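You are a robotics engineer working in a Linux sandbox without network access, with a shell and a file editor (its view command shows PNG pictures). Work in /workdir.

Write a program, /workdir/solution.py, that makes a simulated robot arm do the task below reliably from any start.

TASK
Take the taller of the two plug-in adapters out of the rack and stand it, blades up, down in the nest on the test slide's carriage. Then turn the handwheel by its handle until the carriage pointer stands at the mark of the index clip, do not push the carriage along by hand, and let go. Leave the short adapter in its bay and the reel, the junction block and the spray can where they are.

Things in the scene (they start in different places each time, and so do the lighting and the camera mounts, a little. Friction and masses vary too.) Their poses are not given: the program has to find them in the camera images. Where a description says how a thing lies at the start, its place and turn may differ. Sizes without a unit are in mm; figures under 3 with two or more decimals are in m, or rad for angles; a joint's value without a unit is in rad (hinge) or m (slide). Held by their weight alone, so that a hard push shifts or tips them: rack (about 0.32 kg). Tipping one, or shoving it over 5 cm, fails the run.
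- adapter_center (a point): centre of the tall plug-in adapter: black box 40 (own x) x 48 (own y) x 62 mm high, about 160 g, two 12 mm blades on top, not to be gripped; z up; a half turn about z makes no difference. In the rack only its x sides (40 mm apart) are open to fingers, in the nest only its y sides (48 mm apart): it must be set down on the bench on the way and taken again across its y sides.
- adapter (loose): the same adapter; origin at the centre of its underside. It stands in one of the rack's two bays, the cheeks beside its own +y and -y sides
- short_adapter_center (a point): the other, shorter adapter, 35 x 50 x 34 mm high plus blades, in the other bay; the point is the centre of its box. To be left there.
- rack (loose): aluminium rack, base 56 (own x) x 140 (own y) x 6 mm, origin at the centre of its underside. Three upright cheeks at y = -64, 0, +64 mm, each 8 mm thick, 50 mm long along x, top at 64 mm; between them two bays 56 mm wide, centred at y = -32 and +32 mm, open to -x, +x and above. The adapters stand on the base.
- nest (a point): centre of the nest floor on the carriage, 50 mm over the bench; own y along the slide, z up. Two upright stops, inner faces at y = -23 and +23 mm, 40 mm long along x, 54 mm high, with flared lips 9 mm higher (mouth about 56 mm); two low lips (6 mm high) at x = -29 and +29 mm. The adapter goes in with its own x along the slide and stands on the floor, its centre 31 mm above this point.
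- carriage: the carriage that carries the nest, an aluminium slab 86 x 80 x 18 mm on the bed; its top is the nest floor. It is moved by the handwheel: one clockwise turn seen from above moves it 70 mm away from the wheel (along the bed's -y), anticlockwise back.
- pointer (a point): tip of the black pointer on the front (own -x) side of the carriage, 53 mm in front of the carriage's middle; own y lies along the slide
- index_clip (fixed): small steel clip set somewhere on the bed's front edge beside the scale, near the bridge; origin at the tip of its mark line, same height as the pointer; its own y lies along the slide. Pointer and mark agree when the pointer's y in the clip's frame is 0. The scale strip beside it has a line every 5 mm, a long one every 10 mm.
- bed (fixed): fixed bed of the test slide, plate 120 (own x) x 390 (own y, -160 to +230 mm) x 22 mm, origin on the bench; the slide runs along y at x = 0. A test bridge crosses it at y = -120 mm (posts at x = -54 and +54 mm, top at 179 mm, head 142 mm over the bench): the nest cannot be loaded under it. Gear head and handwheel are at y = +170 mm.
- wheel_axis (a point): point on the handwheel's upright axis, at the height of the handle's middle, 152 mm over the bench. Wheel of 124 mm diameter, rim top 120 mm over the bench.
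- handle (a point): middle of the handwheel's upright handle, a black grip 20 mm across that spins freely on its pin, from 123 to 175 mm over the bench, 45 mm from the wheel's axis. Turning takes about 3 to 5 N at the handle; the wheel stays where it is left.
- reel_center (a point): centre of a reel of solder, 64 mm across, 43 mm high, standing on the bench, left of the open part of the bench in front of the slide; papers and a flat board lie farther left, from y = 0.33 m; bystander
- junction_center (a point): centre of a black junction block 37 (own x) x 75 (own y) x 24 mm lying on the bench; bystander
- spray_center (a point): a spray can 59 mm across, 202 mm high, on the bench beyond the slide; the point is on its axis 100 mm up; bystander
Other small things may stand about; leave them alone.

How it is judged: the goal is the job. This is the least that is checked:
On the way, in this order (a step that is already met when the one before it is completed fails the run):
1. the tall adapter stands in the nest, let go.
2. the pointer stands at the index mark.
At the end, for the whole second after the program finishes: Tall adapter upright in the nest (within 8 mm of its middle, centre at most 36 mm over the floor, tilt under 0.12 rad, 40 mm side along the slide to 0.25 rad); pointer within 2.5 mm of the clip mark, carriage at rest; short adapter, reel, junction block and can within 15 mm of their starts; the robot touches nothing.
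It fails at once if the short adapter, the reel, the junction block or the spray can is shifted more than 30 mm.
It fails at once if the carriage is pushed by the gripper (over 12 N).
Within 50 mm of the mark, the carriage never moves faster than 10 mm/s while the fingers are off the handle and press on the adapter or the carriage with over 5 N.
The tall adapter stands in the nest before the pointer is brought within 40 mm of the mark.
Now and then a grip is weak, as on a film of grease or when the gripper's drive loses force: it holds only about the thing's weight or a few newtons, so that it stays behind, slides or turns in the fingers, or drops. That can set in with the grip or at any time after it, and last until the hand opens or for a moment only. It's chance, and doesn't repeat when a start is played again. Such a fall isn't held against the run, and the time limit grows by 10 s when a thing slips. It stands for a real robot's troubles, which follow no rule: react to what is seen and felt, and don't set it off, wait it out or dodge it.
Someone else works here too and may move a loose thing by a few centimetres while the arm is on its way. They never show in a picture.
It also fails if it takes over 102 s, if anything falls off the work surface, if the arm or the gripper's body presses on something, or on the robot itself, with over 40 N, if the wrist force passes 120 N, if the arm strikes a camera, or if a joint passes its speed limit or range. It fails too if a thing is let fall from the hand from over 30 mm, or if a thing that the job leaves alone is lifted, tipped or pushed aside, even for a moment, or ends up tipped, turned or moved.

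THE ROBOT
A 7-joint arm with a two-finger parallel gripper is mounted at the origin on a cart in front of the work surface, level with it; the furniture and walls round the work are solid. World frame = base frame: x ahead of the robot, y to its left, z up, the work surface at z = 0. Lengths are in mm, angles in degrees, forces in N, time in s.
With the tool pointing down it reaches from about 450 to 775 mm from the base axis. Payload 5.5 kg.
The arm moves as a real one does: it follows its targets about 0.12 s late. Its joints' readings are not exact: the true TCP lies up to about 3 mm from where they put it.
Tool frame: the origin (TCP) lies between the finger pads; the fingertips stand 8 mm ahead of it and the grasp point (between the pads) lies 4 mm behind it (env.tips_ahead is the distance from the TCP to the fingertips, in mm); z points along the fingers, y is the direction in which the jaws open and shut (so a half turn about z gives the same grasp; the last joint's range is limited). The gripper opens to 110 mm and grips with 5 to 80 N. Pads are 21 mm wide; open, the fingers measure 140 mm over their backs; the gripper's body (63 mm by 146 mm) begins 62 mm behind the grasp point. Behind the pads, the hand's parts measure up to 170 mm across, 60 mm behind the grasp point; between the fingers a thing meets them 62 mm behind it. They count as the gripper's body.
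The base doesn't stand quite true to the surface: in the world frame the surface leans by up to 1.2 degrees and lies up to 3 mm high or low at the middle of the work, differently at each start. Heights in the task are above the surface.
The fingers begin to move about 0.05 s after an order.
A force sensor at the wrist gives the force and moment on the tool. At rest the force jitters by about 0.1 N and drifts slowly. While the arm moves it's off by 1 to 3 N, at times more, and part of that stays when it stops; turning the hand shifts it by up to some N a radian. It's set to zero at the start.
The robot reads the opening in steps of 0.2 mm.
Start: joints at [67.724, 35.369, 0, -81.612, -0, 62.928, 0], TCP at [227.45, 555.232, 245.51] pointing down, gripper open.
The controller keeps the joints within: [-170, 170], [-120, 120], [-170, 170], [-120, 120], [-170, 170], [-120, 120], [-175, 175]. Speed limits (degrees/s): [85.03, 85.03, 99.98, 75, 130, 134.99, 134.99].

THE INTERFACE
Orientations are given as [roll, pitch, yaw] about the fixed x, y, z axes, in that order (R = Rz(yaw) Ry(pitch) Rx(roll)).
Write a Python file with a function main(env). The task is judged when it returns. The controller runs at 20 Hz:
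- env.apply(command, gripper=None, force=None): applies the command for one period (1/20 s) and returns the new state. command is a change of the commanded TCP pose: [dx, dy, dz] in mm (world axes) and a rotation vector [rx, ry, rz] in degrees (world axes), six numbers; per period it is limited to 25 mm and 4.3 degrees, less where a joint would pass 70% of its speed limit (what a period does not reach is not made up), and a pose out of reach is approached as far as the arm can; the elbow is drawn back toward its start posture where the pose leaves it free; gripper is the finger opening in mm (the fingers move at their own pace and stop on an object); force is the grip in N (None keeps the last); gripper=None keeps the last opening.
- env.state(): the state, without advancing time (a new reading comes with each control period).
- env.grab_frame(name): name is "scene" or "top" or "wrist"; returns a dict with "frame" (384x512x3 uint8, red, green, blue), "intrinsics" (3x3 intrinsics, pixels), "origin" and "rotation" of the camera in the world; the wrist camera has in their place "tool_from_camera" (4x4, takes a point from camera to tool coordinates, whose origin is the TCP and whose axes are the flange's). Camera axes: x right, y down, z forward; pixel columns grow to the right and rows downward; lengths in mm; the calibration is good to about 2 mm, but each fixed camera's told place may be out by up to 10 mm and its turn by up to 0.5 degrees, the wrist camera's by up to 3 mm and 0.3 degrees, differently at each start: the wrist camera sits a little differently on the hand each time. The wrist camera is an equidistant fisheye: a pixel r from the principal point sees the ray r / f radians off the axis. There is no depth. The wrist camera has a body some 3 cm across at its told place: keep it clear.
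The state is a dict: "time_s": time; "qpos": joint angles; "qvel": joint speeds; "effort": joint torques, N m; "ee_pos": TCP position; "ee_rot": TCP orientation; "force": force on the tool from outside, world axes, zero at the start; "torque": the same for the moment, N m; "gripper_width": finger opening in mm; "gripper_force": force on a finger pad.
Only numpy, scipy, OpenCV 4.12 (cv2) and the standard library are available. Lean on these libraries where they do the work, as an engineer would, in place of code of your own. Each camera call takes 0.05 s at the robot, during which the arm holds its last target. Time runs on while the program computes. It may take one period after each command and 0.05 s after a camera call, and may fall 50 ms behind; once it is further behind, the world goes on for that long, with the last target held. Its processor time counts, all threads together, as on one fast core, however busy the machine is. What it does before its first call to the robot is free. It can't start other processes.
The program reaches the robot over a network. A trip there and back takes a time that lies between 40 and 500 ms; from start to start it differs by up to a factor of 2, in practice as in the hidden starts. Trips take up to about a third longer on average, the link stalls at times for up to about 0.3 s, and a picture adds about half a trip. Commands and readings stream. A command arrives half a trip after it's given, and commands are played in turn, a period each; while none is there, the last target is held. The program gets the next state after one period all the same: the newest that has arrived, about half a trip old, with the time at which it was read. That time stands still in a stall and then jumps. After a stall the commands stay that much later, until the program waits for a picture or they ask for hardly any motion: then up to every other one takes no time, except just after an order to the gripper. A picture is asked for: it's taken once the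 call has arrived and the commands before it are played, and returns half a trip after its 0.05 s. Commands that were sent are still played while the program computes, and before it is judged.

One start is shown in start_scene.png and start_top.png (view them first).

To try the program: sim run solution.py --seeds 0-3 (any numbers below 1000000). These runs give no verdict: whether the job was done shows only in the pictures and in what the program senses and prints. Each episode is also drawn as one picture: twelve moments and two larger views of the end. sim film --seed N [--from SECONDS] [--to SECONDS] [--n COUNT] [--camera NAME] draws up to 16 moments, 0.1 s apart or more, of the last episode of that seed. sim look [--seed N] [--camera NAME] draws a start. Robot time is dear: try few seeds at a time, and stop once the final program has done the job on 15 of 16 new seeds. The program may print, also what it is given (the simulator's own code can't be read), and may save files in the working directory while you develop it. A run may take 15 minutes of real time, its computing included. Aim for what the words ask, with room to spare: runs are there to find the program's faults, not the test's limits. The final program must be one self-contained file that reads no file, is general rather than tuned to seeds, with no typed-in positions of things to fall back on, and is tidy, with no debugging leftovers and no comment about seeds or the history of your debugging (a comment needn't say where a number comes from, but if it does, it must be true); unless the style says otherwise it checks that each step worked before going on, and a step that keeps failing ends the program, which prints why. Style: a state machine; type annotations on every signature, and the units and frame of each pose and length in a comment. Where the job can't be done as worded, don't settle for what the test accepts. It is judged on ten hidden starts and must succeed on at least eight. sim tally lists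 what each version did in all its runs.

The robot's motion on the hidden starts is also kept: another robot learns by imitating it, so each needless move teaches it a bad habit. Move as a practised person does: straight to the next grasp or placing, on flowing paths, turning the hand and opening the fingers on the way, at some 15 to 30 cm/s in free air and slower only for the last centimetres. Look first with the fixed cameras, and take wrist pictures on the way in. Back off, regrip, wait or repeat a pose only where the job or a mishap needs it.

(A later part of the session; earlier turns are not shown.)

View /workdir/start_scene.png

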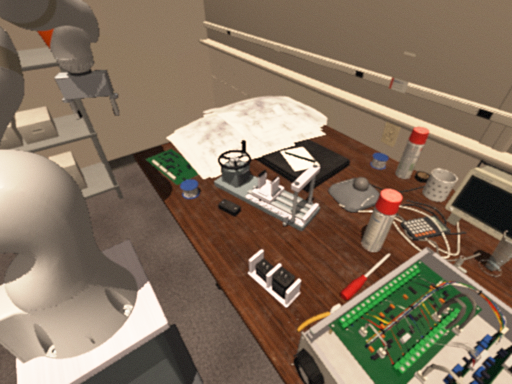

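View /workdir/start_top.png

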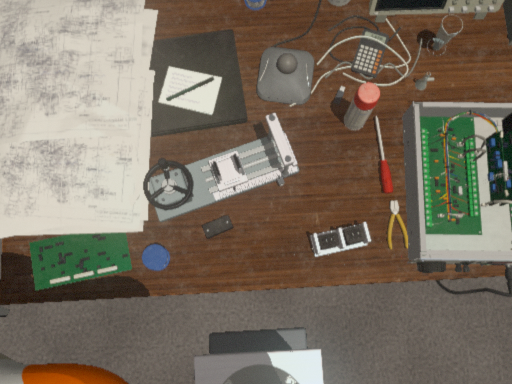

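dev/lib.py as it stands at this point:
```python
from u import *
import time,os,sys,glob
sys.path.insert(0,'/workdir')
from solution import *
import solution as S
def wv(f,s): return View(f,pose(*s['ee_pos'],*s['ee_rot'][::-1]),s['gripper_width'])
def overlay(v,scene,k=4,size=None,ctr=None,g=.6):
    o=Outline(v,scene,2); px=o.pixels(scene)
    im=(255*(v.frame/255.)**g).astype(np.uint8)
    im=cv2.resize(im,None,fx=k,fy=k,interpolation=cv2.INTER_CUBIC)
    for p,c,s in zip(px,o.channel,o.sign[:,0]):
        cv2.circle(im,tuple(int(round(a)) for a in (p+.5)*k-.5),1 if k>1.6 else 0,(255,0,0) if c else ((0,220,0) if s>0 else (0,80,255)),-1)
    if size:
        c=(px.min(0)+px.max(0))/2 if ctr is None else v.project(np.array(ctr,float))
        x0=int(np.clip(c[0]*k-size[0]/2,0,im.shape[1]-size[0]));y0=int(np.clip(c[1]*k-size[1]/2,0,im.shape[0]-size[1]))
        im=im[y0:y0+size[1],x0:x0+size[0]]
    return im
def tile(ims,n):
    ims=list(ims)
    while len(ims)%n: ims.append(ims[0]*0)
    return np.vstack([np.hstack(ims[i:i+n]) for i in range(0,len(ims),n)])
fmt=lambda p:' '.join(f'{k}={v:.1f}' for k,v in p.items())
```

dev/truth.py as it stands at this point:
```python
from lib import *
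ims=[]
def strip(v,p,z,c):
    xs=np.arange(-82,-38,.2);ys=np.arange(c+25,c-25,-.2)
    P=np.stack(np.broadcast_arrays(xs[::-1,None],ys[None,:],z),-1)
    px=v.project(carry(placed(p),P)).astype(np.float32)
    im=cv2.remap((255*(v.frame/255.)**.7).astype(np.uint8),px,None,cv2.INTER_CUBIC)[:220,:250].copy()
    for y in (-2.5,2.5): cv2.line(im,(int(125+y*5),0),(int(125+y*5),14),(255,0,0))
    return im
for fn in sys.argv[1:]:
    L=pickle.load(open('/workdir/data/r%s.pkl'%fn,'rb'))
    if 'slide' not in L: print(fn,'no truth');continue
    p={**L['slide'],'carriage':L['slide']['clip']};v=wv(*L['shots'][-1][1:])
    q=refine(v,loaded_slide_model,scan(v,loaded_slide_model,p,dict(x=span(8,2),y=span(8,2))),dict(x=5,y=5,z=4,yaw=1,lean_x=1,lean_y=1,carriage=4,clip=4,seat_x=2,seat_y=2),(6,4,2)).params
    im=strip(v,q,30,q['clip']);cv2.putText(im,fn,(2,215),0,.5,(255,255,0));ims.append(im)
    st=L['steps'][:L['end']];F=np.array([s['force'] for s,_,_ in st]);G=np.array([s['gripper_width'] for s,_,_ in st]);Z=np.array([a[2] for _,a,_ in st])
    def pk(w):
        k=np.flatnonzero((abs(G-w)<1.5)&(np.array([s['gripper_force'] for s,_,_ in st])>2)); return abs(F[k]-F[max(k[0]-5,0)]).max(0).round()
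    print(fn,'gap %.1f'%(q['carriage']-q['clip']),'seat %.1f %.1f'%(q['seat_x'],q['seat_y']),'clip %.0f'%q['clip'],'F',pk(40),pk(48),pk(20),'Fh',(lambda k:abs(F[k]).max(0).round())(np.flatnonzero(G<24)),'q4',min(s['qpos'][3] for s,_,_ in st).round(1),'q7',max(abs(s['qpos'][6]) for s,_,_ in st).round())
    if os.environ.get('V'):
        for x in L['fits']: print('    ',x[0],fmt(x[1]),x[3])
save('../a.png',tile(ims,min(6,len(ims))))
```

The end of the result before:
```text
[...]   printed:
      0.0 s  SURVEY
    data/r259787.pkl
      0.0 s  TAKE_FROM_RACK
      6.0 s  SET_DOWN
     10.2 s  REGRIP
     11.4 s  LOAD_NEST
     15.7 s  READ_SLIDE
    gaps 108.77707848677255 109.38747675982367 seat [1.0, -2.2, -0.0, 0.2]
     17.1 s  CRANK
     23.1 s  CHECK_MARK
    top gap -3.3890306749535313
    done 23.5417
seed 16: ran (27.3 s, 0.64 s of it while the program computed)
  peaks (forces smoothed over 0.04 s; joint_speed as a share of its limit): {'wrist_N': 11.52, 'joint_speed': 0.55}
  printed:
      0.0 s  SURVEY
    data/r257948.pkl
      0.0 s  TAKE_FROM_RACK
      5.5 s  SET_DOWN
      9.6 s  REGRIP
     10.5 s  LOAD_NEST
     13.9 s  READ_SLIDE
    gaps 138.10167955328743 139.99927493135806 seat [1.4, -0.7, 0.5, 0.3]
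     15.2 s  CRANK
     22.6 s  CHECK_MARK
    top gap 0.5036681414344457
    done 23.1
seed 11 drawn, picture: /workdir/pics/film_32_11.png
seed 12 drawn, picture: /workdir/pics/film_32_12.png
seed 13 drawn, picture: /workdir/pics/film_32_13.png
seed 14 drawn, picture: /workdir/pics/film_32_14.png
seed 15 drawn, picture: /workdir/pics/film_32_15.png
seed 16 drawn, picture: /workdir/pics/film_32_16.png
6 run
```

```bash
cd /workdir/dev; V=1 python3 truth.py 247003 242898 299065 245390 259787 257948 | grep -v '^     [45]'| sed 's/lean_x.*wheel=[^ ]*//'|cut -c1-200; cp ../a.png ../b.png; python3 - <<'E'
from lib import *
ims=[]
for fn in '256860 259596 247003 242898'.split():
    L=pickle.load(open('/workdir/data/r%s.pkl'%fn,'rb'))
    x=[x for x in L['fits'] if x[0]==3][0];v=wv(*L['shots'][3][1:])
    ims.append(overlay(v,[(getattr(S,b),T) for b,T in x[2]],3.5,(700,580),x[2][6][1][:3,3]+[0,0,35]))
save('../a.png',tile(ims,2))
E
```

View /workdir/b.png

View /workdir/a.png

```text
247003 gap -0.5 seat 3.5 -0.8 clip -93 F [ 4.  2. 10.] [ 3.  2. 10.] [32.  8. 18.] Fh [32.  8. 17.] q4 -118.4 q7 128.0
     1 x=425.0 y=-148.7 z=-1.8 yaw=201.1 lean_x=-0.9 lean_y=-1.4 tall_x=0.7 tall_y=1.5 tall_yaw=1.6 short_x=-0.8 short_y=-0.7 [0.96, 0.97, 0.82]
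     2 x=424.1 y=96.5 z=-3.5 yaw=85.1 lean_x=0.0 lean_y=0.0 tipped=0.0 side=0.0 [0.78]
     3 x=594.6 y=-9.1 z=-3.3 yaw=-5.4  held_x=-0.2 held_y=1.6 held_z=-39.0 held_pitch=0.0 [0.99, 0.91, 0.0, 0.83, 0.0, 0.0, 0.74]
     3 x=594.6 y=-9.1 z=-3.3 yaw=-5.4  held_x=4.1 held_y=1.5 held_z=-42.8 held_pitch=-25.3 [0.98, 0.71, 0.0, 0.83, 0.0, 0.0, 0.46]
     3 x=594.6 y=-9.1 z=-3.3 yaw=-5.4  held_x=-4.7 held_y=1.5 held_z=-63.3 held_pitch=-12.7 [0.76, 0.91, 0.0, 0.83, 0.0, 0.0, 0.33]
     3 x=594.6 y=-9.1 z=-3.3 yaw=-5.4  held_x=-0.9 held_y=1.5 held_z=-39.3 held_pitch=-1.6 [0.99, 0.91, 0.0, 0.83, 0.0, 0.0, 0.72]
     3 x=594.6 y=-9.1 z=-3.3 yaw=-5.4  held_x=-0.8 held_y=1.5 held_z=-39.5 held_pitch=-1.5 [0.99, 0.91, 0.0, 0.83, 0.0, 0.0, 0.72]
     3 x=594.6 y=-9.1 z=-3.3 yaw=-5.4  held_x=-0.9 held_y=1.5 held_z=-37.9 held_pitch=-0.6 [0.99, 0.91, 0.0, 0.83, 0.0, 0.0, 0.74]
     3 x=594.6 y=-9.1 z=-3.3 yaw=-5.4  held_x=-0.9 held_y=1.5 held_z=-39.4 held_pitch=-1.5 [0.99, 0.91, 0.0, 0.83, 0.0, 0.0, 0.72]
     3 x=594.6 y=-9.1 z=-3.3 yaw=-5.4  held_x=-1.1 held_y=2.3 held_z=-43.3 held_pitch=-4.0 [0.95, 0.91, 0.0, 0.83, 0.0, 0.0, 0.48]
     6 x=577.7 y=-6.1 z=-7.4 yaw=-4.7  held_x=-0.9 held_y=1.5 held_z=-37.9 held_pitch=-0.6 seat_x=2.2 seat_y=-2.6 seat_z=-0.1 seat_tilt=0.3 [0.63, 0.8, 0.58, 0.18, 0.0, 0.0, 0.97]
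242898 gap -0.6 seat 2.9 -1.0 clip -108 F [ 2.  4. 11.] [ 3.  2. 11.] [12.  8.  9.] Fh [12.  8.  8.] q4 -116.6 q7 110.0
     1 x=394.0 y=-176.7 z=3.0 yaw=-13.7 lean_x=-0.4 lean_y=-0.8 tall_x=-1.1 tall_y=-0.1 tall_yaw=-0.5 short_x=0.9 short_y=-0.4 [0.95, 0.95, 0.84]
     2 x=432.2 y=-31.9 z=3.5 yaw=-92.5 lean_x=0.0 lean_y=0.0 tipped=0.0 side=0.0 [0.79]
     3 x=559.8 y=-81.7 z=3.1 yaw=-3.0  held_x=-0.1 held_y=0.8 held_z=-39.6 held_pitch=0.0 [0.98, 0.9, 0.0, 0.67, 0.0, 0.0, 0.73]
     3 x=559.8 y=-81.7 z=3.1 yaw=-3.0  held_x=4.1 held_y=0.5 held_z=-45.6 held_pitch=-25.1 [0.98, 0.9, 0.0, 0.67, 0.0, 0.0, 0.57]
     3 x=559.8 y=-81.7 z=3.1 yaw=-3.0  held_x=-4.3 held_y=1.3 held_z=-37.1 held_pitch=-9.4 [0.78, 0.9, 0.0, 0.67, 0.0, 0.0, 0.43]
     3 x=559.8 y=-81.7 z=3.1 yaw=-3.0  held_x=-1.2 held_y=0.5 held_z=-39.0 held_pitch=-1.8 [0.98, 0.9, 0.0, 0.67, 0.0, 0.0, 0.77]
     3 x=559.8 y=-81.7 z=3.1 yaw=-3.0  held_x=-1.1 held_y=0.5 held_z=-39.2 held_pitch=-1.7 [0.98, 0.9, 0.0, 0.67, 0.0, 0.0, 0.77]
     3 x=559.8 y=-81.7 z=3.1 yaw=-3.0  held_x=-1.2 held_y=0.5 held_z=-37.7 held_pitch=-0.9 [0.98, 0.9, 0.0, 0.67, 0.0, 0.0, 0.77]
     3 x=559.8 y=-81.7 z=3.1 yaw=-3.0  held_x=0.5 held_y=1.0 held_z=-40.6 held_pitch=0.3 [0.98, 0.9, 0.0, 0.67, 0.0, 0.0, 0.66]
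     3 x=559.8 y=-81.7 z=3.1 yaw=-3.0  held_x=-1.5 held_y=1.1 held_z=-38.2 held_pitch=-4.1 [0.78, 0.9, 0.0, 0.67, 0.0, 0.0, 0.47]
     6 x=556.4 y=-75.6 z=1.2 yaw=-2.3  held_x=-1.1 held_y=0.5 held_z=-39.2 held_pitch=-1.7 seat_x=1.7 seat_y=-2.8 seat_z=-0.6 seat_tilt=0.1 [0.57, 0.52, 0.87, 0.15, 0.0, 0.0, 0.56]
299065 gap -0.1 seat 2.6 0.5 clip -92 F [ 2.  4. 11.] [ 4.  1. 11.] [12.  7. 10.] Fh [12.  7. 11.] q4 -115.1 q7 120.0
     1 x=482.9 y=-260.2 z=2.0 yaw=-3.6 lean_x=0.5 lean_y=0.3 tall_x=-1.8 tall_y=-0.1 tall_yaw=0.3 short_x=0.1 short_y=0.2 [0.97, 0.96, 0.85]
     2 x=434.5 y=-104.6 z=3.3 yaw=-89.1 lean_x=0.0 lean_y=0.0 tipped=0.0 side=0.0 [0.95]
     3 x=612.8 y=-21.5 z=0.9 yaw=-0.1  held_x=0.7 held_y=2.6 held_z=-40.3 held_pitch=0.0 [0.99, 0.88, 0.0, 0.6, 0.0, 0.0, 0.93]
     6 x=616.1 y=-17.5 z=3.8 yaw=-0.0  held_x=0.7 held_y=2.6 held_z=-40.3 held_pitch=0.0 seat_x=1.4 seat_y=-1.0 seat_z=-0.0 seat_tilt=0.2 [0.58, 0.74, 0.74, 0.21, 0.0, 0.0, 0.88]
245390 gap -1.4 seat 2.4 -0.2 clip -104 F [ 2.  3. 12.] [ 4.  1. 11.] [8. 7. 6.] Fh [7. 7. 7.] q4 -115.0 q7 109.0
     1 x=506.4 y=-167.0 z=2.8 yaw=-4.0 lean_x=-0.0 lean_y=-0.3 tall_x=1.4 tall_y=0.3 tall_yaw=-1.0 short_x=2.0 short_y=-0.7 [0.95, 0.79, 0.89]
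     2 x=506.8 y=-9.0 z=1.7 yaw=-76.0 lean_x=0.0 lean_y=0.0 tipped=0.0 side=0.0 [0.92]
     3 x=654.0 y=-24.7 z=1.3 yaw=13.6  held_x=2.1 held_y=1.7 held_z=-39.1 held_pitch=0.0 [0.98, 0.88, 0.0, 0.86, 0.88, 0.85, 0.81]
     6 x=648.8 y=-10.8 z=-2.6 yaw=14.5  held_x=2.1 held_y=1.7 held_z=-39.1 held_pitch=0.0 seat_x=1.2 seat_y=-1.4 seat_z=-0.1 seat_tilt=0.2 [0.64, 0.62, 0.71, 0.23, 0.0, 0.38, 0.75]
259787 gap -0.2 seat 2.0 -0.4 clip -114 F [ 2.  2. 12.] [ 3.  2. 12.] [10.  7. 10.] Fh [11.  7.  9.] q4 -112.7 q7 119.0
     1 x=538.7 y=-246.2 z=-2.6 yaw=183.8 lean_x=-0.5 lean_y=0.0 tall_x=-1.1 tall_y=1.5 tall_yaw=0.1 short_x=-0.7 short_y=0.7 [0.93, 0.81, 0.68]
     2 x=419.3 y=-200.1 z=-2.0 yaw=101.5 lean_x=0.0 lean_y=0.0 tipped=0.0 side=0.0 [0.94]
     3 x=515.0 y=54.2 z=-0.9 yaw=10.9  held_x=0.4 held_y=-1.8 held_z=-44.3 held_pitch=0.0 [0.99, 0.93, 0.0, 0.64, 0.0, 0.0, 0.77]
     6 x=514.1 y=58.9 z=-4.0 yaw=11.2  held_x=0.4 held_y=-1.8 held_z=-44.3 held_pitch=0.0 seat_x=1.0 seat_y=-2.2 seat_z=-0.0 seat_tilt=0.2 [0.55, 0.71, 0.72, 0.22, 0.11, 0.0, 0.5]
257948 gap -1.4 seat 2.2 0.6 clip -120 F [3. 3. 9.] [ 3.  2. 10.] [ 7.  6. 12.] Fh [ 6.  7. 11.] q4 -115.8 q7 98.0
     1 x=436.5 y=-232.3 z=7.0 yaw=158.0 lean_x=-1.2 lean_y=0.2 tall_x=-1.6 tall_y=-0.2 tall_yaw=1.1 short_x=1.5 short_y=0.8 [0.94, 0.98, 0.8]
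     2 x=470.5 y=-82.2 z=6.8 yaw=92.5 lean_x=0.0 lean_y=0.0 tipped=0.0 side=0.0 [0.95]
     3 x=608.0 y=-72.2 z=3.9 yaw=1.9  held_x=2.9 held_y=0.7 held_z=-43.0 held_pitch=0.0 [0.98, 0.9, 0.0, 0.75, 0.94, 0.0, 0.93]
     6 x=599.5 y=-77.7 z=3.2 yaw=2.5  held_x=2.9 held_y=0.7 held_z=-43.0 held_pitch=0.0 seat_x=1.4 seat_y=-0.7 seat_z=0.5 seat_tilt=0.3 [0.58, 0.62, 0.88, 0.0, 0.0, 0.0, 0.88]
```

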